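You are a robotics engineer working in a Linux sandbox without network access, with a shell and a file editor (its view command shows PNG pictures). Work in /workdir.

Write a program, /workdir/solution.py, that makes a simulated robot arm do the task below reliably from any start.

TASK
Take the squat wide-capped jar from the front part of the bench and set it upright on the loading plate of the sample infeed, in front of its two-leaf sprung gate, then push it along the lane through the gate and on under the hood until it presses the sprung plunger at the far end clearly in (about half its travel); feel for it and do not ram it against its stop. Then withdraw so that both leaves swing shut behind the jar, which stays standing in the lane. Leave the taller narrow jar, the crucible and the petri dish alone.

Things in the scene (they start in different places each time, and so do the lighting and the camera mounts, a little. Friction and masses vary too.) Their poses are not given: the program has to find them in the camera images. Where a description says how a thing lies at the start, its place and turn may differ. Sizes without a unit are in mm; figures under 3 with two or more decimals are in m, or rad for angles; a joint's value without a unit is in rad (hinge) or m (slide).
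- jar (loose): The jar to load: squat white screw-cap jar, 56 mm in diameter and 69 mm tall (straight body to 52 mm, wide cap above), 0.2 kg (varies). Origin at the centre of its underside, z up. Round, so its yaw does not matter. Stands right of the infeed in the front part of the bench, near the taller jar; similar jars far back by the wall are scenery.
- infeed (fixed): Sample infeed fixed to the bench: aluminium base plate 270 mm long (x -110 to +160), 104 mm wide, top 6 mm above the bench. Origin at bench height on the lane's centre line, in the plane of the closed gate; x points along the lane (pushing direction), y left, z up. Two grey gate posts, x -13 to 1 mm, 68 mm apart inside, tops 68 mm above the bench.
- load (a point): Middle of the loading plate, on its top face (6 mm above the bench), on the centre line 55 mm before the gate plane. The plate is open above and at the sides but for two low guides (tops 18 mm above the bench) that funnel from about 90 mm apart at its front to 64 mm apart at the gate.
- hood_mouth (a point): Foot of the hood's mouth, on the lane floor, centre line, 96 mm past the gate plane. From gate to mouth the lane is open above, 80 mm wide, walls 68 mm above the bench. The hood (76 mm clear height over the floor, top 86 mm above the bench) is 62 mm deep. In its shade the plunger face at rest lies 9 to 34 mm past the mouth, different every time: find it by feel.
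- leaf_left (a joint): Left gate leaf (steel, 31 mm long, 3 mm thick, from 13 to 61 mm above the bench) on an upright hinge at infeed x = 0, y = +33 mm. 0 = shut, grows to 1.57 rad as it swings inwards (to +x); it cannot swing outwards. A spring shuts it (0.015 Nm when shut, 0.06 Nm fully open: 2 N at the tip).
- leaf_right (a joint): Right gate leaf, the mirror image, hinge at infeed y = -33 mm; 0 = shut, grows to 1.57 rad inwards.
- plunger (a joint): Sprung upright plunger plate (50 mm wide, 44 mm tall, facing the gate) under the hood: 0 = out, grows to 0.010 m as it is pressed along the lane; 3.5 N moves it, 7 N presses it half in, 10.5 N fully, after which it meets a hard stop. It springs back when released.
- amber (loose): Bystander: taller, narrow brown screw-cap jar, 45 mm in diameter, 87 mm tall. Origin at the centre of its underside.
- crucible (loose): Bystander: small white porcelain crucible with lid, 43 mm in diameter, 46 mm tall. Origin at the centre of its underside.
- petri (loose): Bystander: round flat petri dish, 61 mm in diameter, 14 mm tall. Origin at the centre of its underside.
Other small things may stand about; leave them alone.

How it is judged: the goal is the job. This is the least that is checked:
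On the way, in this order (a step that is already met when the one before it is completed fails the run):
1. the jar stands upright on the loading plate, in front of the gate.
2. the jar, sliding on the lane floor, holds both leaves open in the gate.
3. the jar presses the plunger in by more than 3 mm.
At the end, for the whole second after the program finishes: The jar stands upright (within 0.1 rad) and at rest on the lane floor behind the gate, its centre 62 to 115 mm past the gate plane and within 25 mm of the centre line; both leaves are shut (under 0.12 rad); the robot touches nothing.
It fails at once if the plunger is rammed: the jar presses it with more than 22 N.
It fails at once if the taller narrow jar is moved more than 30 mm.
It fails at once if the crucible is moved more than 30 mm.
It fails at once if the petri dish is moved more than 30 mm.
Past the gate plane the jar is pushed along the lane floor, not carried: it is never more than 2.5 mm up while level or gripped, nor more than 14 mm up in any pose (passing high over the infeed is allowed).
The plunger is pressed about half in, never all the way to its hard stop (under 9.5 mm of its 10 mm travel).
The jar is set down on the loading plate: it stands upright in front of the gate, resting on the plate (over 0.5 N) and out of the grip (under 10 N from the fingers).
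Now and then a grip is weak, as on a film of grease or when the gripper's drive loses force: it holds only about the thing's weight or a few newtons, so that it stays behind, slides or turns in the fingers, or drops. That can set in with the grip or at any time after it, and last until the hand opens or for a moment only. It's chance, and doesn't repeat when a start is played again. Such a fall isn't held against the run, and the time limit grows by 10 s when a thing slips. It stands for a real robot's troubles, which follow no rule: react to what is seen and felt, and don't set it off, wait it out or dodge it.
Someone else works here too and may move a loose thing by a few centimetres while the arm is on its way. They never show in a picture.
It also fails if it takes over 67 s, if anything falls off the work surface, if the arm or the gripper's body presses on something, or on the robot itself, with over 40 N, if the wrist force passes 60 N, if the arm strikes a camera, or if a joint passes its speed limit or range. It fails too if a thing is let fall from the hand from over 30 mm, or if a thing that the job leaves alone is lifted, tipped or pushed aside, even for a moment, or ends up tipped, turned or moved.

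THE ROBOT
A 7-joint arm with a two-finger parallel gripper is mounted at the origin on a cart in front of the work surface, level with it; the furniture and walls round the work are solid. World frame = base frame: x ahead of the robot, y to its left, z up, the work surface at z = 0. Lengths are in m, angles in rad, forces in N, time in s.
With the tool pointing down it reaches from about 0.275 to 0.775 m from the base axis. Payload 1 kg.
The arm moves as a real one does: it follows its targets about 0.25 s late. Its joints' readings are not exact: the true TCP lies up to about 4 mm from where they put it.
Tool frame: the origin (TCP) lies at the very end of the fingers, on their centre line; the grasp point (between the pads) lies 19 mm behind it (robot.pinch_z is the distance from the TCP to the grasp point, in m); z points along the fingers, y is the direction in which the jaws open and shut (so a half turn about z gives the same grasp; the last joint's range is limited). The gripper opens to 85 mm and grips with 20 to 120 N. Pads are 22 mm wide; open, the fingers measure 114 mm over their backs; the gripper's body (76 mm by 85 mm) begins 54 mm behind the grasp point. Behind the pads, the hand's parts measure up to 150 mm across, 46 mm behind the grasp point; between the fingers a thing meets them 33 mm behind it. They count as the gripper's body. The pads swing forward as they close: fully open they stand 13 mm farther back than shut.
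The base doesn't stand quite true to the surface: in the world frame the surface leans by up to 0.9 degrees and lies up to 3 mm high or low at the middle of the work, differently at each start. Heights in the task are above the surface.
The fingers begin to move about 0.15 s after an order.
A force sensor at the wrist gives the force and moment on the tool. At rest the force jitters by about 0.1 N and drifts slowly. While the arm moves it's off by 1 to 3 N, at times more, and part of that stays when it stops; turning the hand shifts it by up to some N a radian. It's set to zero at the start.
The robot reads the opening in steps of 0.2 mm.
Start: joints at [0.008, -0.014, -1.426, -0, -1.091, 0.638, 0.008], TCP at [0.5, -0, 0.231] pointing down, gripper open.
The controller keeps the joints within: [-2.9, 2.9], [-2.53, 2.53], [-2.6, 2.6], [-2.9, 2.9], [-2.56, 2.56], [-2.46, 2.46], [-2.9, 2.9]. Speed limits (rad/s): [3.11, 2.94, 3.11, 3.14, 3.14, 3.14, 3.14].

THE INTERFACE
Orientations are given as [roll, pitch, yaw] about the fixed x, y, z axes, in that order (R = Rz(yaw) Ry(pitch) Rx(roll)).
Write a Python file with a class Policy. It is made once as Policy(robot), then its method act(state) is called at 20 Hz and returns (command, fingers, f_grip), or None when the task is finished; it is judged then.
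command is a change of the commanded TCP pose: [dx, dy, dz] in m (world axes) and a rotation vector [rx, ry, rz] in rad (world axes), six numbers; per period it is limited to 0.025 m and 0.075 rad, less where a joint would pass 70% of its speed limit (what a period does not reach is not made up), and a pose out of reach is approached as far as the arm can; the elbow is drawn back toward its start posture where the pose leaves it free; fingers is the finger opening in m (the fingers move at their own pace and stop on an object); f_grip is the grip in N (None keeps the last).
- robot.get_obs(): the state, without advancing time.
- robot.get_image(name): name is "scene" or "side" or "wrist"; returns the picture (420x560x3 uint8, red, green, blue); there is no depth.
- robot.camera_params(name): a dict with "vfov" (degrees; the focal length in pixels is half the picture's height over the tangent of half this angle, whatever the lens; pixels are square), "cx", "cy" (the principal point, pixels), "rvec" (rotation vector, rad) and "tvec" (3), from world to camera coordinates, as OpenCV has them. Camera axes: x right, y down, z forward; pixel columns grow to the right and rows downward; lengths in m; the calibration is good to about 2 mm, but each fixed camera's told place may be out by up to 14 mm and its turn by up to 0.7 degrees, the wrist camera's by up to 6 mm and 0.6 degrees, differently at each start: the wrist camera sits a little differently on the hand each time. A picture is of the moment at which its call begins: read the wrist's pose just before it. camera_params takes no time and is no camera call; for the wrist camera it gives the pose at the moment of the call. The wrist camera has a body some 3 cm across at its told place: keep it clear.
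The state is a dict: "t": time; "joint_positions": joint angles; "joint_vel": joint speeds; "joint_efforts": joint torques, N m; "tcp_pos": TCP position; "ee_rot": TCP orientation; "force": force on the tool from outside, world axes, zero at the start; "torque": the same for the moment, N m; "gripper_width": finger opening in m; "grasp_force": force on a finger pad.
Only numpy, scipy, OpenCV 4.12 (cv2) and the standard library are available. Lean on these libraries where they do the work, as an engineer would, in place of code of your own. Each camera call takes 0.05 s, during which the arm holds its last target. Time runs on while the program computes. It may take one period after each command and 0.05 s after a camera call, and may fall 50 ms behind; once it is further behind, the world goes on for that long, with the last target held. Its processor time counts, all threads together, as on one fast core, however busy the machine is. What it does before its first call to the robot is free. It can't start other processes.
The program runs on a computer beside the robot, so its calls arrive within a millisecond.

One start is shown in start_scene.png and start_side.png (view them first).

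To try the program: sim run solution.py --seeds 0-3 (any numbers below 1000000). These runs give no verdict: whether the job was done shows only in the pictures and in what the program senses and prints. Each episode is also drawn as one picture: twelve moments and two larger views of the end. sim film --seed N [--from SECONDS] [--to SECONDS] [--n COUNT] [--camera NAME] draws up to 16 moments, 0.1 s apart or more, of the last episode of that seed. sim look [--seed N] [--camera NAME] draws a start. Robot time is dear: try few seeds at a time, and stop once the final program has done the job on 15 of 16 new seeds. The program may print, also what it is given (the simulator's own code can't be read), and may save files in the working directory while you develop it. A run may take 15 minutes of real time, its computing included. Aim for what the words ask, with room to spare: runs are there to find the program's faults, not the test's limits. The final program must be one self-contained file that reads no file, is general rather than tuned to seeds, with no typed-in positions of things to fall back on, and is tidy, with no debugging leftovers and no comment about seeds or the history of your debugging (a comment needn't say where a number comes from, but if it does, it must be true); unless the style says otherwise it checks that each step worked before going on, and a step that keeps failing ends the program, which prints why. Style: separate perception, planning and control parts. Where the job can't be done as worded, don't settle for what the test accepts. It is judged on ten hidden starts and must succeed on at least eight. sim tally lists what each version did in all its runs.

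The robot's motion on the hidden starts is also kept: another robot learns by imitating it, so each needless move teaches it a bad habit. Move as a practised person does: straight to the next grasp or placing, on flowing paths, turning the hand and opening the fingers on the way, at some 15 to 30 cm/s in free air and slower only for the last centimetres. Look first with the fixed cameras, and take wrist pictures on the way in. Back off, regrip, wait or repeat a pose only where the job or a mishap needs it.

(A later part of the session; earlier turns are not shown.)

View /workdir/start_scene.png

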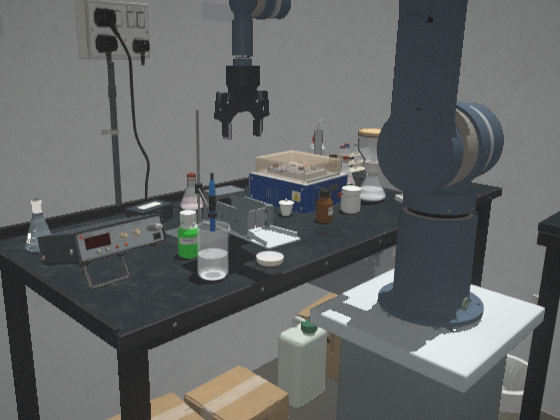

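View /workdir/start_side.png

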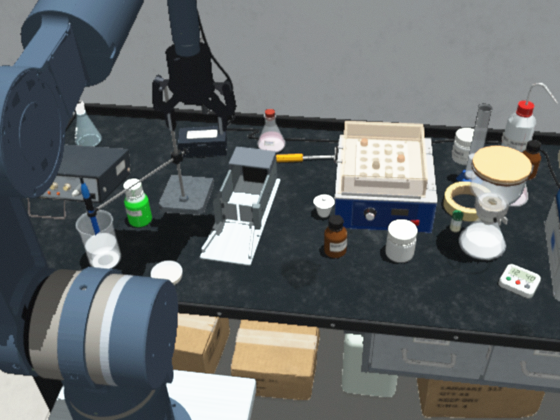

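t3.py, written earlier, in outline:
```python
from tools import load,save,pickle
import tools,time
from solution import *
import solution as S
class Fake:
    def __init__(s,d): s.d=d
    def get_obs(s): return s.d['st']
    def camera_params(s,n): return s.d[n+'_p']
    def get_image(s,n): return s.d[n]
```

```bash
cd /workdir; cat > dbg_tail.py <<'E'

import pickle, time, os
_P=Policy
class _Rob:
    def __init__(s,r): s.r=r; s.pics=[]; s.pinch_z=r.pinch_z; s.pol=None
    def get_obs(s): return s.r.get_obs()
    def camera_params(s,n): return s.r.camera_params(n)
    def get_image(s,n):
        st=s.r.get_obs(); p=s.r.camera_params(n); im=s.r.get_image(n)
        s.pics.append((n,st,p,im,len(s.pol.log))); return im
class Policy(_P):
    def __init__(s,robot):
        s.rb=_Rob(robot); s.rb.pol=s; super().__init__(s.rb); s.log=[]
    def act(s,st):
        t=time.process_time()
        try: out=super().act(st)
        except Exception:
            import traceback; print(traceback.format_exc()); out=None
        g=s.steps; names=[]
        while g is not None and g.gi_frame is not None:
            names.append(g.gi_code.co_name); g=g.gi_yieldfrom
        sc=s.job.scene; c=lambda v: None if v is None else np.array(v)
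        s.log.append(dict(st=st,out=out,ph='/'.join(names[1:]),cmd=s.arm.place.copy(),ang=c(s.arm.angles),cpu=time.process_time()-t,
            jar=c(sc.jar),infeed=c(sc.infeed),amber=c(sc.amber),crucible=c(sc.crucible),hang=c(s.job.hang),mount=c(sc.mount_error)))
        if out is None:
            pickle.dump((s.log,s.rb.pics),open(f'/workdir/data/run_{time.time():.3f}.pkl','wb'))
        return out
E
cat > go.sh <<'E'
#!/bin/bash
# go.sh FIRST LAST
cd /workdir; cat solution.py ${3:-} dbg_tail.py > dbg.py
for s in $(seq $1 $2); do rm -f data/run_*.pkl; sim run dbg.py --seeds $s | grep -v '^1 run'; mv data/run_*.pkl data/r$s.pkl; done
E
chmod +x go.sh
cat > show.py <<'E'
import sys
from t3 import *
def L(s): return pickle.load(open(f'/workdir/data/r{s}.pkl','rb'))
def table(s,t0=0,t1=99):
    log,pics=L(s); f=lambda v,k=1e3,n=1:' '.join(f'{x*k:{5+n}.{n}f}' for x in v)
    for e in log:
        st=e['st']; I=e['infeed']; ln=lambda p:(p-I[:3])@turn(I[3])
        if t0<=st['t']<=t1: print(f"{st['t']:5.2f} {e['ph'][:16]:16s} c{f(ln(e['cmd']))} p{f(ln(st['tcp_pos']))} F{f(st['force']@turn(I[3]),1)} w{st['gripper_width']*1e3:4.1f} g{st['grasp_force']:3.0f} J{f(ln(e['jar']))} I{f(I)} {e['cpu']*1e3:.0f}")
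def pics(s,t0=0,t1=99,n=20,name='m.png'):
    log,P=L(s); P=[p for p in P if t0<=p[1]['t']<=t1]; o=[]
    for k in np.unique(np.linspace(0,len(P)-1,n).round().astype(int)):
        c,st,p,im,i=P[k]; e=log[i]; tool=Rotation.from_euler('xyz',st['ee_rot']).as_matrix()
        v=View(im,p,tool@e['mount'] if c=='wrist' else 0); I=e['infeed']
        a=(255*(im/255.)**.7).astype('u1')
        for pts,col in ((e['jar']+JAR_H*UP+CAP_R*ring(40),(255,0,0)),(INFEED_FINE[0]@turn(I[3]).T+I[:3],(0,160,255)),(e['amber']+AMBER_R*ring(20),(0,255,0)),(e['crucible']+.046*UP+.0215*ring(20),(0,255,0))):
            for u in v.project(pts).clip(-99,999): cv2.circle(a,tuple(u.round().astype(int)),1,col,-1)
        cv2.putText(a,f"{st['t']:.2f} {e['ph']}",(5,20),0,.7,(255,255,0),2); o.append(cv2.resize(a,None,fx=.7,fy=.7,interpolation=cv2.INTER_AREA))
    save(name,tools.grid(o,5))
if __name__=='__main__': globals()[sys.argv[1]](*[eval(a) for a in sys.argv[2:]])
E
./go.sh 0 0; python3 show.py table 0; python3 show.py pics 0
```

View /workdir/m.png

```text
seed 0: ran (15.3 s)
  peaks (forces smoothed over 0.04 s; joint_speed as a share of its limit): {'wrist_N': 9.89, 'joint_speed': 0.25}
seed 0 drawn, picture: /workdir/pics/film_26_0.png
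 0.00 reach/follow     c  -7.2   60.2  229.4 p  -7.0   63.6  230.3 F   0.0    0.0    0.0 w85.4 g  0 J -29.0 -243.2    0.0 I 497.1  -63.9    0.4 -150.2 224
 0.20 reach/follow     c  -7.4   56.0  228.3 p  -7.0   63.6  230.3 F  -0.2   -0.1   -0.2 w85.4 g  0 J -29.0 -243.2    0.0 I 497.1  -63.9    0.4 -150.2 2
 0.25 reach/follow     c  -7.7   50.1  226.8 p  -7.0   63.6  230.3 F  -0.1   -0.2    0.0 w85.4 g  0 J -29.0 -243.2    0.0 I 497.1  -63.9    0.4 -150.2 2
 0.30 reach/follow     c  -8.5   33.1  222.4 p  -7.0   63.4  230.3 F  -0.3    0.4    0.1 w85.4 g  0 J -29.0 -243.2    0.0 I 497.1  -63.9    0.4 -150.2 35
 0.40 reach/follow     c  -9.0   22.1  219.6 p  -6.4   59.9  230.2 F  -0.6    0.5    0.6 w76.1 g  0 J -29.0 -243.2    0.0 I 497.1  -63.9    0.4 -150.2 1
 0.45 reach/follow     c  -9.6   10.5  216.6 p  -6.0   56.6  229.5 F   0.4    1.1    0.9 w76.1 g  0 J -29.0 -243.2    0.0 I 497.1  -63.9    0.4 -150.2 2
 0.50 reach/follow     c -10.8  -12.7  210.6 p  -5.7   51.4  228.2 F  -0.0    1.0    0.7 w76.1 g  0 J -29.0 -243.2    0.0 I 497.1  -63.9    0.4 -150.2 37
 0.60 reach/follow     c -11.3  -24.3  207.6 p  -6.7   35.9  224.0 F  -0.9   -0.1    0.0 w76.1 g  0 J -29.0 -243.2    0.0 I 497.1  -63.9    0.4 -150.2 2
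 0.65 reach/follow     c -11.9  -35.9  204.6 p  -7.4   27.3  221.6 F  -0.8    1.9    0.1 w76.1 g  0 J -29.0 -243.2    0.0 I 497.1  -63.9    0.4 -150.2 1
 0.70 reach/follow     c -13.1  -59.1  198.7 p  -7.6   17.4  219.1 F  -1.0    0.3    0.3 w76.1 g  0 J -29.0 -243.2    0.0 I 497.1  -63.9    0.4 -150.2 33
 0.80 reach/follow     c -13.6  -70.6  195.7 p  -8.7   -4.6  213.7 F  -0.8    0.1   -0.8 w76.1 g  0 J -29.0 -243.2    0.0 I 497.1  -63.9    0.4 -150.2 2
 0.85 reach/follow     c -14.2  -81.6  192.8 p  -9.6  -15.2  210.9 F   0.4   -0.9    0.3 w76.1 g  0 J -29.0 -243.2    0.0 I 497.1  -63.9    0.4 -150.2 2
 0.90 reach/follow     c -15.2 -103.0  187.3 p -10.2  -26.5  208.1 F  -0.5   -0.7   -0.2 w76.1 g  0 J -29.0 -243.2    0.0 I 497.1  -63.9    0.4 -150.2 32
 1.00 reach/follow     c -15.8 -113.4  184.6 p -12.9  -49.7  201.8 F   0.2    0.1   -1.1 w76.1 g  0 J -29.0 -243.2    0.0 I 497.1  -63.9    0.4 -150.2 2
 1.05 reach/follow     c -16.3 -123.9  181.9 p -13.9  -60.3  198.9 F  -0.2    0.5    0.5 w76.1 g  0 J -29.0 -243.2    0.0 I 497.1  -63.9    0.4 -150.2 2
 1.10 reach/follow     c -18.4 -147.0  174.2 p -14.1  -71.1  196.2 F   0.4    0.1   -0.3 w76.1 g  0 J -31.0 -251.0   -5.0 I 497.1  -63.9    0.4 -150.2 27
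 1.20 reach/follow     c -19.4 -161.5  169.9 p -15.3  -92.4  190.4 F   1.0    1.1   -0.6 w76.1 g  0 J -31.0 -251.0   -5.0 I 497.1  -63.9    0.4 -150.2 2
 1.25 reach/follow     c -20.1 -173.0  166.7 p -16.0 -102.1  187.5 F  -0.4    0.5    0.1 w76.1 g  0 J -31.0 -251.0   -5.0 I 497.1  -63.9    0.4 -150.2 2
 1.30 reach/follow     c -21.3 -196.4  160.2 p -16.1 -112.5  184.6 F  -1.2   -0.2   -0.2 w76.1 g  0 J -30.9 -250.8   -4.8 I 497.1  -63.9    0.4 -150.2 26
 1.40 reach/follow     c -21.9 -208.0  156.7 p -17.6 -135.9  177.4 F  -0.0    1.5   -0.7 w76.1 g  0 J -30.9 -250.8   -4.8 I 497.1  -63.9    0.4 -150.2 2
 1.45 reach/follow     c -22.5 -219.3  152.6 p -18.7 -147.2  173.9 F   0.2   -1.2   -0.0 w76.1 g  0 J -30.9 -250.8   -4.8 I 497.1  -63.9    0.4 -150.2 1
 1.50 reach/follow     c -23.3 -237.5  142.7 p -19.2 -159.1  170.5 F   0.7    1.5    0.0 w76.1 g  0 J -30.7 -250.9   -4.3 I 497.1  -63.9    0.4 -150.2 27
 1.60 reach/follow     c -23.6 -243.4  136.7 p -20.6 -183.1  163.3 F   0.1    0.8    0.6 w76.1 g  0 J -30.7 -250.9   -4.3 I 497.1  -63.9    0.4 -150.2 1
 1.65 reach/follow     c -23.8 -247.9  129.6 p -21.5 -193.9  159.7 F   0.2    1.0    1.7 w76.1 g  0 J -30.7 -250.9   -4.3 I 497.1  -63.9    0.4 -150.2 2
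 1.70 reach/follow     c -23.9 -253.4  110.4 p -21.7 -204.6  155.8 F   0.4   -0.0    0.2 w76.1 g  0 J -30.6 -250.8   -3.3 I 497.1  -63.9    0.4 -150.2 27
 1.80 reach/follow     c -24.0 -254.6   98.6 p -22.7 -223.5  147.0 F  -0.8    0.1   -0.4 w76.1 g  0 J -30.6 -250.8   -3.3 I 497.1  -63.9    0.4 -150.2 1
 1.85 reach/follow     c -24.0 -255.0   86.9 p -22.7 -231.0  142.7 F   0.9   -0.4    0.0 w76.1 g  0 J -30.6 -250.8   -3.3 I 497.1  -63.9    0.4 -150.2 1
 1.90 reach/follow     c -23.9 -255.3   68.7 p -21.9 -237.5  137.5 F   1.1   -0.6    1.0 w76.1 g  0 J -30.4 -250.9   -2.1 I 497.1  -63.9    0.4 -150.2 34
 2.00 reach/follow     c -23.9 -255.3   61.3 p -22.0 -246.3  121.0 F   0.7   -0.7    0.6 w76.1 g  0 J -30.4 -250.9   -2.1 I 497.1  -63.9    0.4 -150.2 2
 2.05 reach/follow     c -23.8 -255.4   54.8 p -22.5 -248.8  111.5 F   1.6    0.2    0.5 w76.1 g  0 J -30.4 -250.9   -2.1 I 497.1  -63.9    0.4 -150.2 1
 2.10 reach/follow     c -23.9 -255.5   44.7 p -22.4 -250.9  101.7 F   0.2   -0.3    1.3 w76.1 g  0 J -30.6 -251.1   -1.8 I 497.1  -63.9    0.4 -150.2 36
 2.20 reach/follow     c -23.9 -255.5   40.6 p -23.1 -253.0   81.5 F  -0.7   -1.0   -0.2 w76.1 g  0 J -30.6 -251.1   -1.8 I 497.1  -63.9    0.4 -150.2 2
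 2.25 reach/follow     c -23.9 -255.6   37.0 p -23.6 -253.4   72.9 F   0.8   -0.1    0.5 w76.1 g  0 J -30.6 -251.1   -1.8 I 497.1  -63.9    0.4 -150.2 2
 2.30 reach/follow     c -24.2 -255.7   31.2 p -23.6 -253.9   65.5 F   0.2    0.8    0.5 w76.1 g  0 J -30.9 -251.2   -1.9 I 497.1  -63.9    0.4 -150.2 27
 2.40 reach/follow     c -24.2 -255.7   29.0 p -23.5 -254.6   53.2 F   0.5   -0.2   -0.8 w76.1 g  0 J -30.9 -251.2   -1.9 I 497.1  -63.9    0.4 -150.2 2
 2.45 reach/follow     c -24.2 -255.7   28.1 p -23.5 -254.9   48.4 F   0.2    0.5   -0.4 w76.1 g  0 J -30.9 -251.2   -1.9 I 497.1  -63.9    0.4 -150.2 2
 2.50 reach/follow     c -24.4 -255.8   28.1 p -23.4 -255.1   44.2 F   0.1   -0.3   -0.3 w76.1 g  0 J -31.0 -251.3   -2.0 I 497.1  -63.9    0.4 -150.2 32
 2.60 reach/arrive/wai c -24.4 -255.8   28.1 p -23.5 -255.4   37.3 F   0.3   -0.7   -0.2 w76.1 g  0 J -31.0 -251.3   -2.0 I 497.1  -63.9    0.4 -150.2 1
 2.65 grip             c -24.4 -255.8   28.1 p -23.7 -255.5   34.8 F   0.8   -0.1   -0.1 w76.1 g  0 J -31.0 -251.3   -2.0 I 497.1  -63.9    0.4 -150.2 0
 2.70 grip/wait        c -24.4 -255.8   28.1 p -23.9 -255.5   33.0 F   0.3    0.3   -0.6 w76.1 g  0 J -31.0 -251.3   -2.0 I 497.1  -63.9    0.4 -150.2 50
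 2.75 grip/wait        c -24.4 -255.8   28.1 p -23.9 -255.6   31.8 F   0.4    0.2   -0.5 w76.1 g  0 J -31.0 -251.3   -2.0 I 497.1  -63.9    0.4 -150.2 1
 2.80 grip/wait        c -24.4 -255.8   28.1 p -23.8 -255.7   31.0 F   0.8   -0.1   -0.3 w76.1 g  0 J -31.0 -251.3   -2.0 I 497.1  -63.9    0.4 -150.2 1
 2.85 grip/wait        c -24.4 -255.8   28.1 p -23.7 -255.8   30.6 F   0.5   -0.5    0.1 w70.3 g  0 J -31.0 -251.3   -2.0 I 497.1  -63.9    0.4 -150.2 1
 2.90 grip/wait        c -24.4 -255.8   28.1 p -23.6 -255.9   30.2 F   0.7   -0.3    0.1 w63.2 g  0 J -31.0 -251.3   -2.0 I 497.1  -63.9    0.4 -150.2 1
 2.95 grip/wait        c -24.4 -255.8   28.1 p -23.6 -255.9   30.0 F  -2.2   -2.3    5.1 w55.8 g  3 J -31.0 -251.3   -2.0 I 497.1  -63.9    0.4 -150.2 1
 3.00 carry/follow     c -24.3 -255.9   31.6 p -22.9 -256.2   30.2 F   1.1   -0.7    1.8 w54.1 g 42 J -30.0 -251.2   -2.1 I 497.1  -63.9    0.4 -150.2 30
 3.15 carry/follow     c -24.3 -255.9   35.9 p -22.9 -256.3   30.2 F  -0.8    0.0    6.9 w54.1 g 42 J -30.0 -251.2   -2.1 I 497.1  -63.9    0.4 -150.2 2
 3.20 carry/follow     c -24.3 -256.0   42.1 p -22.9 -256.3   30.2 F  -1.0   -0.0    7.5 w54.1 g 42 J -30.0 -251.2   -2.1 I 497.1  -63.9    0.4 -150.2 2
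 3.25 carry/follow     c -24.2 -256.2   58.7 p -22.9 -256.3   30.2 F  -0.9    0.0    7.5 w54.1 g 42 J -29.9 -251.2   -2.1 I 497.1  -63.9    0.4 -150.2 17
 3.35 carry/follow     c -24.7 -256.2   66.0 p -23.4 -256.1   30.2 F   1.7   -1.3    0.6 w54.1 g 42 J -29.9 -251.2   -2.1 I 497.1  -63.9    0.4 -150.2 2
 3.40 carry/follow     c -26.0 -256.3   71.3 p -26.3 -255.1   30.4 F   0.2   -0.7   -2.9 w54.1 g 42 J -29.9 -251.2   -2.1 I 497.1  -63.9    0.4 -150.2 2
 3.45 carry/follow     c -32.4 -256.1   76.7 p -29.4 -254.3   32.9 F  -0.9    0.2   -3.3 w54.1 g 42 J -35.9 -249.5    0.9 I 497.1  -63.9    0.4 -150.2 16
 3.55 carry/follow     c -38.3 -255.7   77.8 p -28.2 -256.0   47.4 F   1.2   -1.1   -3.3 w54.1 g 42 J -35.9 -249.5    0.9 I 497.1  -63.9    0.4 -150.2 2
 3.60 carry/follow     c -46.0 -254.7   78.1 p -26.5 -257.1   55.9 F   0.3   -0.3   -2.9 w54.1 g 42 J -35.9 -249.5    0.9 I 497.1  -63.9    0.4 -150.2 2
 3.65 carry/follow     c -65.3 -249.4   78.5 p -26.3 -257.5   63.1 F   0.8   -0.5   -2.0 w54.1 g 42 J -33.3 -252.4   30.6 I 497.1  -63.9    0.4 -150.2 16
 3.75 carry/follow     c -75.2 -244.8   78.6 p -29.9 -257.8   74.4 F   1.2   -0.3   -1.5 w54.1 g 42 J -33.3 -252.4   30.6 I 497.1  -63.9    0.4 -150.2 2
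 3.80 carry/follow     c -84.5 -239.0   78.7 p -33.7 -257.7   78.1 F   2.6   -1.0   -0.8 w54.1 g 42 J -33.3 -252.4   30.6 I 497.1  -63.9    0.4 -150.2 2
 3.85 carry/follow     c-100.3 -223.9   78.8 p -40.8 -256.2   79.8 F   2.3   -0.5   -1.6 w54.1 g 42 J -48.1 -251.1   47.4 I 497.1  -63.9    0.4 -150.2 15
 3.95 carry/follow     c-106.6 -214.9   78.9 p -58.0 -250.9   81.2 F   0.3    0.3   -2.7 w54.1 g 42 J -48.1 -251.1   47.4 I 497.1  -63.9    0.4 -150.2 2
 4.00 carry/follow     c-112.0 -205.3   79.0 p -66.2 -247.4   81.7 F  -0.5   -0.3   -2.6 w54.1 g 42 J -48.1 -251.1   47.4 I 497.1  -63.9    0.4 -150.2 2
 4.05 carry/follow     c-119.7 -184.7   79.2 p -74.5 -242.5   82.2 F   0.9   -1.0   -1.8 w54.1 g 42 J -81.8 -237.9   49.6 I 497.1  -63.9    0.4 -150.2 19
 4.15 carry/follow     c-122.2 -174.0   79.3 p -90.2 -229.4   83.1 F   0.6   -1.2   -2.6 w54.1 g 42 J -81.8 -237.9   49.6 I 497.1  -63.9    0.4 -150.2 2
 4.20 carry/follow     c-123.9 -163.1   79.4 p -97.0 -222.9   83.4 F   1.3   -1.8   -1.2 w54.1 g 42 J -81.8 -237.9   49.6 I 497.1  -63.9    0.4 -150.2 1
 4.25 carry/follow     c-125.1 -141.2   79.5 p-103.0 -215.1   83.7 F   0.3   -2.0   -1.3 w54.1 g 42 J-110.6 -211.0   51.1 I 497.1  -63.9    0.4 -150.2 17
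 4.35 carry/follow     c-124.7 -130.2   79.6 p-112.2 -196.2   83.9 F   0.3   -0.7   -3.1 w54.1 g 42 J-110.6 -211.0   51.1 I 497.1  -63.9    0.4 -150.2 2
 4.40 carry/follow     c-123.7 -119.3   79.7 p-115.3 -186.8   84.0 F  -1.2   -0.1   -2.0 w54.1 g 42 J-110.6 -211.0   51.1 I 497.1  -63.9    0.4 -150.2 2
 4.45 carry/follow     c-119.9  -97.6   79.9 p-117.6 -176.5   84.1 F   0.6    0.6   -3.3 w54.1 g 42 J-125.6 -173.2   51.5 I 497.1  -63.9    0.4 -150.2 19
 4.55 carry/follow     c-117.2  -86.9   79.9 p-120.0 -154.8   84.1 F   1.1    1.8   -3.3 w54.1 g 42 J-125.6 -173.2   51.5 I 497.1  -63.9    0.4 -150.2 1
 4.60 carry/follow     c-113.9  -76.4   80.0 p-120.3 -144.6   84.2 F   0.6    0.4   -2.3 w54.1 g 42 J-125.6 -173.2   51.5 I 497.1  -63.9    0.4 -150.2 1
 4.65 carry/follow     c-105.4  -56.1   80.3 p-119.8 -134.1   84.2 F   0.8   -0.3   -2.7 w54.1 g 42 J-128.4 -131.6   51.5 I 497.1  -63.9    0.4 -150.2 16
 4.75 carry/follow     c-100.2  -46.4   80.3 p-117.0 -112.1   84.3 F  -0.4   -1.3   -1.1 w54.1 g 42 J-128.4 -131.6   51.5 I 497.1  -63.9    0.4 -150.2 1
 4.80 carry/follow     c -94.4  -37.0   80.4 p-114.9 -101.6   84.3 F  -0.6   -1.2   -3.0 w54.1 g 42 J-128.4 -131.6   51.5 I 497.1  -63.9    0.4 -150.2 1
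 4.85 carry/follow     c -80.3  -19.2   80.0 p-112.3  -88.0   82.5 F   1.0   -1.5   -2.3 w54.1 g 42 J-121.1  -86.5   49.8 I 496.4  -66.1    2.1 -148.2 18
 4.95 carry/follow     c -72.4  -12.5   80.3 p-106.8  -65.5   81.1 F   0.3    0.9   -2.2 w54.1 g 42 J-121.1  -86.5   49.8 I 496.4  -66.1    2.1 -148.2 2
 5.00 carry/follow     c -65.1   -7.7   80.3 p-102.5  -56.4   81.1 F   0.9   -0.6   -2.2 w54.1 g 42 J-121.1  -86.5   49.8 I 496.4  -66.1    2.1 -148.2 2
 5.05 carry/follow     c -54.2   -2.5   79.1 p -97.0  -48.3   83.2 F  -0.4   -0.6   -2.8 w54.1 g 42 J-105.9  -47.6   50.5 I 496.1  -65.5    0.4 -148.9 17
 5.15 carry/follow     c -51.2   -1.2   76.5 p -84.5  -31.9   84.6 F  -1.8   -0.6   -3.7 w54.1 g 42 J-105.9  -47.6   50.5 I 496.1  -65.5    0.4 -148.9 1
 5.20 carry/follow     c -49.3   -0.5   72.4 p -78.5  -25.2   84.9 F   0.4   -1.0   -3.0 w54.1 g 42 J-105.9  -47.6   50.5 I 496.1  -65.5    0.4 -148.9 2
 5.25 carry/follow     c -48.5    0.0   60.8 p -73.7  -19.6   84.3 F   0.5   -1.5   -1.2 w54.1 g 42 J -82.7  -19.4   51.3 I 497.4  -65.9    0.8 -152.6 17
 5.35 carry/follow     c -48.3    0.1   56.3 p -63.4  -10.9   81.8 F   0.7    0.5   -1.1 w54.1 g 42 J -82.7  -19.4   51.3 I 497.4  -65.9    0.8 -152.6 1
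 5.40 carry/follow     c -48.2    0.1   52.7 p -59.6   -8.0   79.6 F  -0.3    1.0   -2.7 w54.1 g 42 J -82.7  -19.4   51.3 I 497.4  -65.9    0.8 -152.6 2
 5.45 carry/follow     c -48.7    0.0   47.2 p -58.8   -5.9   76.8 F   0.2    0.2   -1.3 w54.1 g 42 J -67.8   -5.9   43.9 I 499.4  -66.2    0.4 -152.6 16
 5.55 carry/follow     c -48.4    0.0   45.2 p -55.3   -3.5   68.4 F  -0.2    0.4   -1.4 w54.1 g 42 J -67.8   -5.9   43.9 I 499.4  -66.2    0.4 -152.6 1
 5.60 carry/follow     c -48.3    0.0   43.5 p -52.9   -2.7   65.1 F  -0.2    0.1   -1.9 w54.1 g 42 J -67.8   -5.9   43.9 I 499.4  -66.2    0.4 -152.6 1
 5.65 carry/follow     c -48.2   -0.1   41.3 p -51.0   -2.1   62.1 F  -0.3    0.1   -1.6 w54.1 g 42 J -60.1   -2.0   29.4 I 499.8  -66.3    0.4 -154.0 17
 5.75 carry/follow     c -48.1   -0.1   40.8 p -48.4   -1.1   55.9 F   0.7   -0.4   -1.7 w54.1 g 42 J -60.1   -2.0   29.4 I 499.8  -66.3    0.4 -154.0 2
 5.80 carry/set_down   c -48.1   -0.1   40.4 p -48.4   -0.8   52.6 F   0.6    0.0   -2.0 w54.1 g 42 J -60.1   -2.0   29.4 I 499.8  -66.3    0.4 -154.0 0
 5.85 carry/set_down   c -48.1   -0.1   40.0 p -48.5   -0.6   49.6 F   0.3   -0.2   -2.5 w54.1 g 42 J -60.1   -2.0   29.4 I 499.8  -66.3    0.4 -154.0 0
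 5.90 carry/set_down   c -48.1   -0.1   39.6 p -48.5   -0.4   47.2 F   0.3   -0.7   -1.8 w54.1 g 42 J -60.1   -2.0   29.4 I 499.8  -66.3    0.4 -154.0 1
 5.95 carry/set_down   c -48.1   -0.1   39.2 p -48.5   -0.3   45.3 F   0.7    0.1   -2.0 w54.1 g 42 J -60.1   -2.0   29.4 I 499.8  -66.3    0.4 -154.0 0
 6.00 carry/set_down   c -48.1   -0.1   38.8 p -48.3   -0.3   44.0 F   0.6    0.5   -1.8 w54.1 g 42 J -60.1   -2.0   29.4 I 499.8  -66.3    0.4 -154.0 0
 6.05 carry/set_down   c -48.1   -0.1   38.4 p -48.1   -0.2   43.1 F   0.1    0.1   -2.0 w54.1 g 42 J -60.1   -2.0   29.4 I 499.8  -66.3    0.4 -154.0 0
 6.10 carry/set_down   c -48.1   -0.1   38.0 p -47.9   -0.1   42.3 F   0.2    0.5   -2.0 w54.1 g 42 J -60.1   -2.0   29.4 I 499.8  -66.3    0.4 -154.0 0
 6.15 carry/set_down   c -48.1   -0.1   37.6 p -47.7   -0.1   41.7 F   0.1    0.1   -2.0 w54.1 g 42 J -60.1   -2.0   29.4 I 499.8  -66.3    0.4 -154.0 0
 6.20 carry/set_down   c -48.1   -0.1   37.2 p -47.6   -0.1   41.1 F   0.1    0.1   -2.0 w54.1 g 42 J -60.1   -2.0   29.4 I 499.8  -66.3    0.4 -154.0 0
 6.25 carry/set_down   c -48.1   -0.1   36.8 p -47.6   -0.1   40.5 F  -0.1   -0.1   -2.0 w54.1 g 42 J -60.1   -2.0   29.4 I 499.8  -66.3    0.4 -154.0 0
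 6.30 carry/set_down   c -48.1   -0.1   36.4 p -47.6   -0.1   40.0 F  -0.2   -0.3   -2.1 w54.1 g 42 J -60.1   -2.0   29.4 I 499.8  -66.3    0.4 -154.0 0
< truncated lines 101-155 >
...   -0.3   36.2 F  -0.9   -0.3   -0.2 w15.9 g  0 J -52.4    0.4    5.8 I 496.4  -66.1    0.4 -154.9 1
 9.15 push/move/follow c  26.1    0.0   36.0 p   4.0   -0.4   36.3 F   0.7    0.1    0.3 w15.9 g  0 J -52.4    0.4    5.8 I 496.4  -66.1    0.4 -154.9 1
 9.20 push/move/follow c  28.3   -0.0   36.0 p   8.4   -0.3   36.3 F  -3.1   -0.1    1.9 w15.9 g  3 J -52.4    0.4    5.8 I 496.4  -66.1    0.4 -154.9 1
 9.25 push/move/follow c  30.1   -0.0   36.0 p  10.4   -0.1   35.5 F  -6.7   -0.2    2.0 w15.9 g  2 J -52.4    0.4    5.8 I 496.4  -66.1    0.4 -154.9 1
 9.30 push/move/follow c  31.7   -0.0   36.0 p  13.4    0.0   35.0 F  -6.2   -0.5   -0.0 w15.9 g  2 J -52.4    0.4    5.8 I 496.4  -66.1    0.4 -154.9 1
 9.35 push/move/follow c  33.1   -0.0   36.0 p  16.8   -0.1   34.9 F  -4.8   -0.1   -0.0 w15.9 g  2 J -52.4    0.4    5.8 I 496.4  -66.1    0.4 -154.9 1
 9.40 push/move/follow c  34.2    0.0   36.0 p  19.9   -0.2   34.9 F  -5.2   -0.3    0.7 w15.9 g  2 J -52.4    0.4    5.8 I 496.4  -66.1    0.4 -154.9 1
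 9.45 push/move/follow c  35.2    0.0   36.0 p  22.8   -0.2   35.0 F  -4.2   -0.1    0.2 w15.9 g  2 J -52.4    0.4    5.8 I 496.4  -66.1    0.4 -154.9 1
 9.50 push/move/follow c  36.1   -0.0   36.0 p  25.6   -0.0   35.3 F  -3.5    0.1   -0.5 w15.9 g  1 J -52.4    0.4    5.8 I 496.4  -66.1    0.4 -154.9 1
 9.55 push/move/follow c  36.9    0.0   36.0 p  28.4    0.1   35.8 F  -2.2    0.1   -0.8 w15.9 g  1 J -52.4    0.4    5.8 I 496.4  -66.1    0.4 -154.9 1
 9.60 push/move/follow c  37.7    0.0   36.0 p  30.6    0.1   36.2 F  -1.5   -0.3    0.5 w15.9 g  1 J -52.4    0.4    5.8 I 496.4  -66.1    0.4 -154.9 1
 9.65 push/move/follow c  38.4    0.0   36.0 p  32.4    0.1   36.5 F  -1.7   -0.5   -0.0 w15.9 g  1 J -52.4    0.4    5.8 I 496.4  -66.1    0.4 -154.9 1
 9.70 push/move/follow c  39.2   -0.0   36.0 p  33.8    0.0   36.7 F  -2.2    0.0   -0.1 w15.9 g  1 J -52.4    0.4    5.8 I 496.4  -66.1    0.4 -154.9 1
 9.75 push/move/follow c  39.9   -0.0   36.0 p  35.0   -0.0   36.8 F  -2.4   -0.4    0.0 w15.9 g  1 J -52.4    0.4    5.8 I 496.4  -66.1    0.4 -154.9 1
 9.80 push/move/follow c  40.7   -0.0   36.0 p  36.0   -0.0   36.8 F  -3.0    0.1    0.4 w15.9 g  2 J -52.4    0.4    5.8 I 496.4  -66.1    0.4 -154.9 1
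 9.85 push/move/follow c  41.4   -0.0   36.0 p  36.8   -0.0   36.7 F  -2.8   -0.1    0.7 w15.9 g  2 J -52.4    0.4    5.8 I 496.4  -66.1    0.4 -154.9 1
 9.90 push/move/follow c  42.2    0.0   36.0 p  37.7   -0.0   36.7 F  -3.2    0.1    0.1 w15.9 g  2 J -52.4    0.4    5.8 I 496.4  -66.1    0.4 -154.9 2
 9.95 push/move/follow c  42.9   -0.0   36.0 p  38.6   -0.0   36.7 F  -2.9    0.1    0.3 w15.9 g  2 J -52.4    0.4    5.8 I 496.4  -66.1    0.4 -154.9 1
10.00 push/move/follow c  43.7   -0.0   36.0 p  39.4   -0.0   36.7 F  -2.7    0.2    0.1 w15.9 g  2 J -52.4    0.4    5.8 I 496.4  -66.1    0.4 -154.9 1
10.05 push/move/follow c  44.4    0.0   36.0 p  40.2   -0.0   36.7 F  -2.9    0.3    0.0 w15.9 g  2 J -52.4    0.4    5.8 I 496.4  -66.1    0.4 -154.9 1
10.10 push/move/follow c  45.2   -0.0   36.0 p  41.0   -0.0   36.7 F  -2.6   -0.0    0.4 w15.9 g  2 J -52.4    0.4    5.8 I 496.4  -66.1    0.4 -154.9 1
10.15 push/move/follow c  45.9    0.0   36.0 p  41.8   -0.0   36.6 F  -2.8    0.4    0.0 w15.9 g  2 J -52.4    0.4    5.8 I 496.4  -66.1    0.4 -154.9 1
10.20 push/move/follow c  46.7    0.0   36.0 p  42.6    0.0   36.6 F  -3.0    0.1    0.2 w15.9 g  2 J -52.4    0.4    5.8 I 496.4  -66.1    0.4 -154.9 1
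10.25 push/move/follow c  47.4    0.0   36.0 p  43.3    0.0   36.6 F  -3.5   -0.0    0.5 w15.9 g  1 J -52.4    0.4    5.8 I 496.4  -66.1    0.4 -154.9 1
10.30 push/move/follow c  48.2    0.0   36.0 p  44.1    0.0   36.6 F  -2.8   -0.3    0.6 w15.9 g  1 J -52.4    0.4    5.8 I 496.4  -66.1    0.4 -154.9 2
10.35 push/move/follow c  48.9   -0.0   36.0 p  45.2    0.0   36.8 F  -0.1   -0.1   -0.5 w15.9 g  0 J -52.4    0.4    5.8 I 496.4  -66.1    0.4 -154.9 1
10.40 push/move/follow c  49.7   -0.0   36.0 p  46.6    0.0   37.1 F  -0.5    0.3    0.0 w15.9 g  0 J -52.4    0.4    5.8 I 496.4  -66.1    0.4 -154.9 1
10.45 push/move/follow c  50.4   -0.0   36.0 p  47.5    0.0   37.2 F  -0.3    0.4   -0.4 w15.9 g  0 J -52.4    0.4    5.8 I 496.4  -66.1    0.4 -154.9 1
10.50 push/move/follow c  51.2   -0.0   36.0 p  48.0    0.0   37.2 F  -0.2    0.1    0.3 w15.9 g  0 J -52.4    0.4    5.8 I 496.4  -66.1    0.4 -154.9 2
10.55 push/move/follow c  51.9   -0.0   36.0 p  48.6   -0.0   37.1 F  -0.1    0.1    0.3 w15.9 g  0 J -52.4    0.4    5.8 I 496.4  -66.1    0.4 -154.9 1
10.60 push/move/follow c  52.7   -0.0   36.0 p  49.2   -0.0   37.0 F   0.0    0.0    0.6 w15.9 g  0 J -52.4    0.4    5.8 I 496.4  -66.1    0.4 -154.9 1
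10.65 push/move/follow c  53.4    0.0   36.0 p  49.9   -0.0   36.9 F  -0.1   -0.1    0.8 w15.9 g  0 J -52.4    0.4    5.8 I 496.4  -66.1    0.4 -154.9 1
10.70 push/move/follow c  54.2   -0.0   36.0 p  50.5   -0.0   36.9 F   0.1   -0.1    0.9 w15.9 g  0 J -52.4    0.4    5.8 I 496.4  -66.1    0.4 -154.9 1
10.75 push/move/follow c  54.9   -0.0   36.0 p  51.2   -0.0   36.8 F  -0.5   -0.3    0.8 w15.9 g  0 J -52.4    0.4    5.8 I 496.4  -66.1    0.4 -154.9 1
10.80 push/move/follow c  55.7    0.0   36.0 p  51.9    0.1   36.8 F  -0.7   -0.4    0.6 w15.9 g  0 J -52.4    0.4    5.8 I 496.4  -66.1    0.4 -154.9 1
10.85 push/move/follow c  56.4    0.0   36.0 p  52.6    0.1   36.8 F  -0.6   -0.3    0.3 w15.9 g  0 J -52.4    0.4    5.8 I 496.4  -66.1    0.4 -154.9 1
10.90 push/move/follow c  57.2   -0.0   36.0 p  53.3    0.1   36.7 F  -0.1   -0.0    0.6 w15.9 g  0 J -52.4    0.4    5.8 I 496.4  -66.1    0.4 -154.9 2
10.95 push/move/follow c  57.9   -0.0   36.0 p  54.0    0.1   36.7 F  -0.1   -0.1    0.4 w15.9 g  0 J -52.4    0.4    5.8 I 496.4  -66.1    0.4 -154.9 1
11.00 push/move/follow c  58.7    0.0   36.0 p  54.8    0.1   36.7 F  -0.1    0.0    0.1 w15.9 g  0 J -52.4    0.4    5.8 I 496.4  -66.1    0.4 -154.9 1
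11.05 push/move/follow c  59.4   -0.0   36.0 p  55.5    0.1   36.7 F   0.1    0.2    0.5 w15.9 g  0 J -52.4    0.4    5.8 I 496.4  -66.1    0.4 -154.9 2
11.10 push/move/follow c  60.2   -0.0   36.0 p  56.2    0.1   36.7 F  -0.3   -0.4    0.3 w15.9 g  0 J -52.4    0.4    5.8 I 496.4  -66.1    0.4 -154.9 1
11.15 push/move/follow c  60.9   -0.0   36.0 p  57.0    0.1   36.6 F  -0.7    0.0    0.2 w15.9 g  0 J -52.4    0.4    5.8 I 496.4  -66.1    0.4 -154.9 1
11.20 push/move/follow c  61.7   -0.0   36.0 p  57.7    0.1   36.6 F  -0.7    0.3    0.2 w15.9 g  0 J -52.4    0.4    5.8 I 496.4  -66.1    0.4 -154.9 1
11.25 push/move/follow c  62.4    0.0   36.0 p  58.4    0.0   36.6 F  -0.4    0.1    0.5 w15.9 g  0 J -52.4    0.4    5.8 I 496.4  -66.1    0.4 -154.9 2
11.30 push/move/follow c  63.2   -0.0   36.0 p  59.2    0.0   36.6 F  -0.6   -0.3    0.7 w15.9 g  0 J -52.4    0.4    5.8 I 496.4  -66.1    0.4 -154.9 1
11.35 push/move/follow c  63.9   -0.0   36.0 p  59.9    0.0   36.6 F  -0.6   -0.1    0.5 w15.9 g  0 J -52.4    0.4    5.8 I 496.4  -66.1    0.4 -154.9 1
11.40 push/move/follow c  64.7   -0.0   36.0 p  60.7    0.0   36.6 F  -0.4   -0.2    0.4 w15.9 g  0 J -52.4    0.4    5.8 I 496.4  -66.1    0.4 -154.9 1
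11.45 push/move/follow c  65.4   -0.0   36.0 p  61.4    0.0   36.6 F  -0.4   -0.1   -0.0 w15.9 g  0 J -52.4    0.4    5.8 I 496.4  -66.1    0.4 -154.9 1
11.50 push/move/follow c  66.2    0.0   36.0 p  62.2    0.0   36.6 F  -0.5    0.0   -0.2 w15.9 g  0 J -52.4    0.4    5.8 I 496.4  -66.1    0.4 -154.9 2
11.55 push/move/follow c  66.9    0.0   36.0 p  62.5   -0.0   36.5 F  -2.8    0.3    2.5 w15.9 g  1 J -52.4    0.4    5.8 I 496.4  -66.1    0.4 -154.9 1
11.60 push/move/follow c  67.4    0.0   36.0 p  62.8   -0.0   36.3 F  -4.9    0.0    4.6 w15.9 g  2 J -52.4    0.4    5.8 I 496.4  -66.1    0.4 -154.9 3
11.65 push/move/follow c  67.8    0.0   36.0 p  63.5   -0.1   36.4 F  -4.9    0.1    4.8 w15.9 g  3 J -52.4    0.4    5.8 I 496.4  -66.1    0.4 -154.9 0
11.70 push/move/follow c  67.8    0.0   36.0 p  64.3   -0.1   36.4 F  -5.5   -0.3    4.3 w15.9 g  3 J -52.4    0.4    5.8 I 496.4  -66.1    0.4 -154.9 0
11.75 push/wait        c  67.8    0.0   36.0 p  64.9   -0.1   36.3 F  -5.7   -0.5    5.3 w15.9 g  3 J -52.4    0.4    5.8 I 496.4  -66.1    0.4 -154.9 1
11.80 push/wait        c  67.8    0.0   36.0 p  65.4   -0.1   36.3 F  -6.3    0.1    5.9 w15.9 g  3 J -52.4    0.4    5.8 I 496.4  -66.1    0.4 -154.9 1
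11.85 push/wait        c  67.8    0.0   36.0 p  65.9   -0.1   36.3 F  -6.7   -0.2    6.1 w15.9 g  3 J -52.4    0.4    5.8 I 496.4  -66.1    0.4 -154.9 0
11.90 push/wait        c  67.8    0.0   36.0 p  66.2   -0.1   36.3 F  -6.6   -0.1    6.0 w15.9 g  3 J -52.4    0.4    5.8 I 496.4  -66.1    0.4 -154.9 1
11.95 push/wait        c  67.8    0.0   36.0 p  66.4   -0.1   36.3 F  -6.6   -0.0    6.1 w15.9 g  4 J -52.4    0.4    5.8 I 496.4  -66.1    0.4 -154.9 1
12.00 push/wait        c  67.8    0.0   36.0 p  66.6   -0.1   36.3 F  -7.0   -0.0    6.4 w15.9 g  4 J -52.4    0.4    5.8 I 496.4  -66.1    0.4 -154.9 1
12.05 push/wait        c  67.8    0.0   36.0 p  66.7   -0.1   36.3 F  -7.3    0.0    6.4 w15.9 g  4 J -52.4    0.4    5.8 I 496.4  -66.1    0.4 -154.9 1
12.10 push/wait        c  67.8    0.0   36.0 p  66.8   -0.1   36.3 F  -7.3   -0.1    6.4 w15.9 g  4 J -52.4    0.4    5.8 I 496.4  -66.1    0.4 -154.9 1
12.15 push/wait        c  67.8    0.0   36.0 p  66.8   -0.1   36.3 F  -7.2    0.0    6.5 w15.9 g  4 J -52.4    0.4    5.8 I 496.4  -66.1    0.4 -154.9 1
12.20 push/wait        c  67.8    0.0   36.0 p  66.9   -0.1   36.3 F  -7.2    0.0    6.7 w15.9 g  4 J -52.4    0.4    5.8 I 496.4  -66.1    0.4 -154.9 1
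12.25 push/wait        c  67.8    0.0   36.0 p  66.9   -0.1   36.3 F  -7.3    0.2    6.5 w15.9 g  4 J -52.4    0.4    5.8 I 496.4  -66.1    0.4 -154.9 2
12.30 push/wait        c  67.8    0.0   36.0 p  66.9   -0.1   36.3 F  -7.5    0.1    6.4 w15.9 g  4 J -52.4    0.4    5.8 I 496.4  -66.1    0.4 -154.9 1
12.35 push/wait        c  67.8    0.0   36.0 p  66.9   -0.1   36.3 F  -7.2    0.1    6.4 w15.9 g  4 J -52.4    0.4    5.8 I 496.4  -66.1    0.4 -154.9 1
12.40 push/wait        c  67.8    0.0   36.0 p  67.0   -0.1   36.3 F  -7.5    0.1    6.6 w15.9 g  4 J -52.4    0.4    5.8 I 496.4  -66.1    0.4 -154.9 1
12.45 push/wait        c  67.8    0.0   36.0 p  67.0   -0.1   36.3 F  -7.5   -0.0    6.6 w15.9 g  4 J -52.4    0.4    5.8 I 496.4  -66.1    0.4 -154.9 1
12.50 push/wait        c  67.8    0.0   36.0 p  67.0   -0.1   36.3 F  -7.3    0.1    6.6 w15.9 g  4 J -52.4    0.4    5.8 I 496.4  -66.1    0.4 -154.9 1
12.55 push/wait        c  67.8    0.0   36.0 p  67.0   -0.1   36.3 F  -7.4    0.0    6.6 w15.9 g  4 J -52.4    0.4    5.8 I 496.4  -66.1    0.4 -154.9 1
12.60 withdraw/move/fo c  67.1    0.0   36.0 p  67.0   -0.1   36.3 F  -7.1    0.1    6.5 w15.9 g  4 J -52.4    0.4    5.8 I 496.4  -66.1    0.4 -154.9 2
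12.65 withdraw/move/fo c  65.8    0.0   36.0 p  67.0   -0.1   36.3 F  -7.3    0.1    6.5 w15.9 g  4 J -52.4    0.4    5.8 I 496.4  -66.1    0.4 -154.9 1
12.70 withdraw/move/fo c  64.3    0.0   36.0 p  67.0   -0.1   36.3 F  -7.3    0.2    6.4 w15.9 g  4 J -52.4    0.4    5.8 I 496.4  -66.1    0.4 -154.9 1
12.75 withdraw/move/fo c  62.8    0.0   36.0 p  67.0   -0.1   36.3 F  -7.5   -0.0    6.5 w15.9 g  4 J -52.4    0.4    5.8 I 496.4  -66.1    0.4 -154.9 2
12.80 withdraw/move/fo c  61.3   -0.0   36.0 p  67.0   -0.1   36.3 F  -7.4    0.2    6.5 w15.9 g  4 J -52.4    0.4    5.8 I 496.4  -66.1    0.4 -154.9 1
12.85 withdraw/move/fo c  59.8   -0.0   36.1 p  67.0   -0.1   36.3 F  -7.5    0.0    6.4 w15.9 g  4 J -52.4    0.4    5.8 I 496.4  -66.1    0.4 -154.9 1
12.90 withdraw/move/fo c  58.1   -0.0   36.5 p  67.0   -0.1   36.3 F  -6.7    0.3    5.4 w15.9 g  3 J -52.4    0.4    5.8 I 496.4  -66.1    0.4 -154.9 1
12.95 withdraw/move/fo c  55.9   -0.0   37.8 p  66.6   -0.1   36.4 F  -5.1   -0.0    3.7 w15.9 g  3 J -52.4    0.4    5.8 I 496.4  -66.1    0.4 -154.9 2
13.00 withdraw/move/fo c  54.2   -0.0   41.3 p  65.6   -0.2   36.4 F  -4.2   -0.2    3.8 w15.9 g  2 J -52.4    0.4    5.8 I 496.4  -66.1    0.4 -154.9 0
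13.05 withdraw/move/fo c  52.6   -0.0   46.7 p  64.4   -0.2   36.5 F  -3.3   -0.1    2.7 w15.9 g  2 J -52.4    0.4    5.8 I 496.4  -66.1    0.4 -154.9 1
13.10 withdraw/move/fo c  50.4    0.0   53.7 p  62.5   -0.3   36.7 F  -2.0    0.8   -0.4 w15.9 g  1 J -52.4    0.4    5.8 I 496.4  -66.1    0.4 -154.9 1
13.15 withdraw/move/fo c  47.7   -0.0   62.4 p  60.7   -0.4   37.7 F   0.9   -0.2   -0.5 w15.9 g  0 J -52.4    0.4    5.8 I 496.4  -66.1    0.4 -154.9 1
13.20 withdraw/move/fo c  44.8    0.0   72.0 p  58.6   -0.4   39.7 F  -0.1    0.1   -0.1 w15.9 g  0 J -52.4    0.4    5.8 I 496.4  -66.1    0.4 -154.9 1
13.25 withdraw/move/fo c  41.9    0.0   81.5 p  56.7   -0.5   43.2 F   0.1    0.3   -0.6 w15.9 g  0 J -52.4    0.4    5.8 I 496.4  -66.1    0.4 -154.9 1
13.30 withdraw/move/fo c  39.1   -0.0   90.6 p  55.1   -0.6   48.4 F   1.4    0.1   -1.2 w15.9 g  0 J -52.4    0.4    5.8 I 496.4  -66.1    0.4 -154.9 0
13.35 withdraw/move/fo c  36.8   -0.0   98.0 p  52.8   -0.7   54.7 F   1.1    0.1   -0.1 w15.9 g  0 J -52.4    0.4    5.8 I 496.4  -66.1    0.4 -154.9 0
13.40 withdraw/move/fo c  35.0    0.0  103.8 p  50.6   -0.9   61.9 F   0.8    0.2   -0.4 w15.9 g  0 J -52.4    0.4    5.8 I 496.4  -66.1    0.4 -154.9 1
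13.45 withdraw/move/fo c  33.8    0.0  107.8 p  48.1   -1.0   69.4 F  -0.1    1.1    1.4 w15.9 g  0 J -52.4    0.4    5.8 I 496.4  -66.1    0.4 -154.9 1
13.50 withdraw/move/fo c  33.1   -0.0  110.2 p  45.3   -1.2   76.5 F  -0.5    0.4   -0.2 w15.9 g  0 J -52.4    0.4    5.8 I 496.4  -66.1    0.4 -154.9 2
13.55 withdraw/move/fo c  32.8    0.0  111.0 p  42.4   -1.3   83.1 F  -0.4    0.7    0.4 w15.9 g  0 J -52.4    0.4    5.8 I 496.4  -66.1    0.4 -154.9 1
13.60 withdraw/arrive/ c  32.8    0.0  111.0 p  39.7   -1.4   88.9 F  -0.4    0.3   -0.9 w15.9 g  0 J -52.4    0.4    5.8 I 496.4  -66.1    0.4 -154.9 1
13.65 withdraw/arrive/ c  32.8    0.0  111.0 p  37.6   -1.3   94.3 F  -0.8    0.0   -0.2 w15.9 g  0 J -52.4    0.4    5.8 I 496.4  -66.1    0.4 -154.9 2
13.70 withdraw/arrive/ c  32.8    0.0  111.0 p  36.5   -1.3   99.1 F  -0.0   -0.1    0.1 w15.9 g  0 J -52.4    0.4    5.8 I 496.4  -66.1    0.4 -154.9 1
13.75 withdraw/arrive/ c  32.8    0.0  111.0 p  35.9   -1.2  103.0 F  -0.3    0.3    0.7 w15.9 g  0 J -52.4    0.4    5.8 I 496.4  -66.1    0.4 -154.9 1
13.80 withdraw/arrive/ c  32.8    0.0  111.0 p  35.4   -0.9  105.7 F  -0.3   -0.8    1.0 w15.9 g  0 J -52.4    0.4    5.8 I 496.4  -66.1    0.4 -154.9 1
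13.85 withdraw/arrive/ c  32.8    0.0  111.0 p  34.8   -0.7  107.4 F  -0.2    0.0    0.5 w15.9 g  0 J -52.4    0.4    5.8 I 496.4  -66.1    0.4 -154.9 1
13.90 withdraw/arrive/ c  32.8    0.0  111.0 p  34.3   -0.5  108.4 F  -0.2   -0.2    0.4 w15.9 g  0 J -52.4    0.4    5.8 I 496.4  -66.1    0.4 -154.9 1
13.95                  c  32.8    0.0  111.0 p  33.7   -0.3  108.9 F  -0.5   -0.0    0.3 w15.9 g  0 J  99.3   -0.0    6.0 I 496.4  -66.1    0.4 -154.9 20
```

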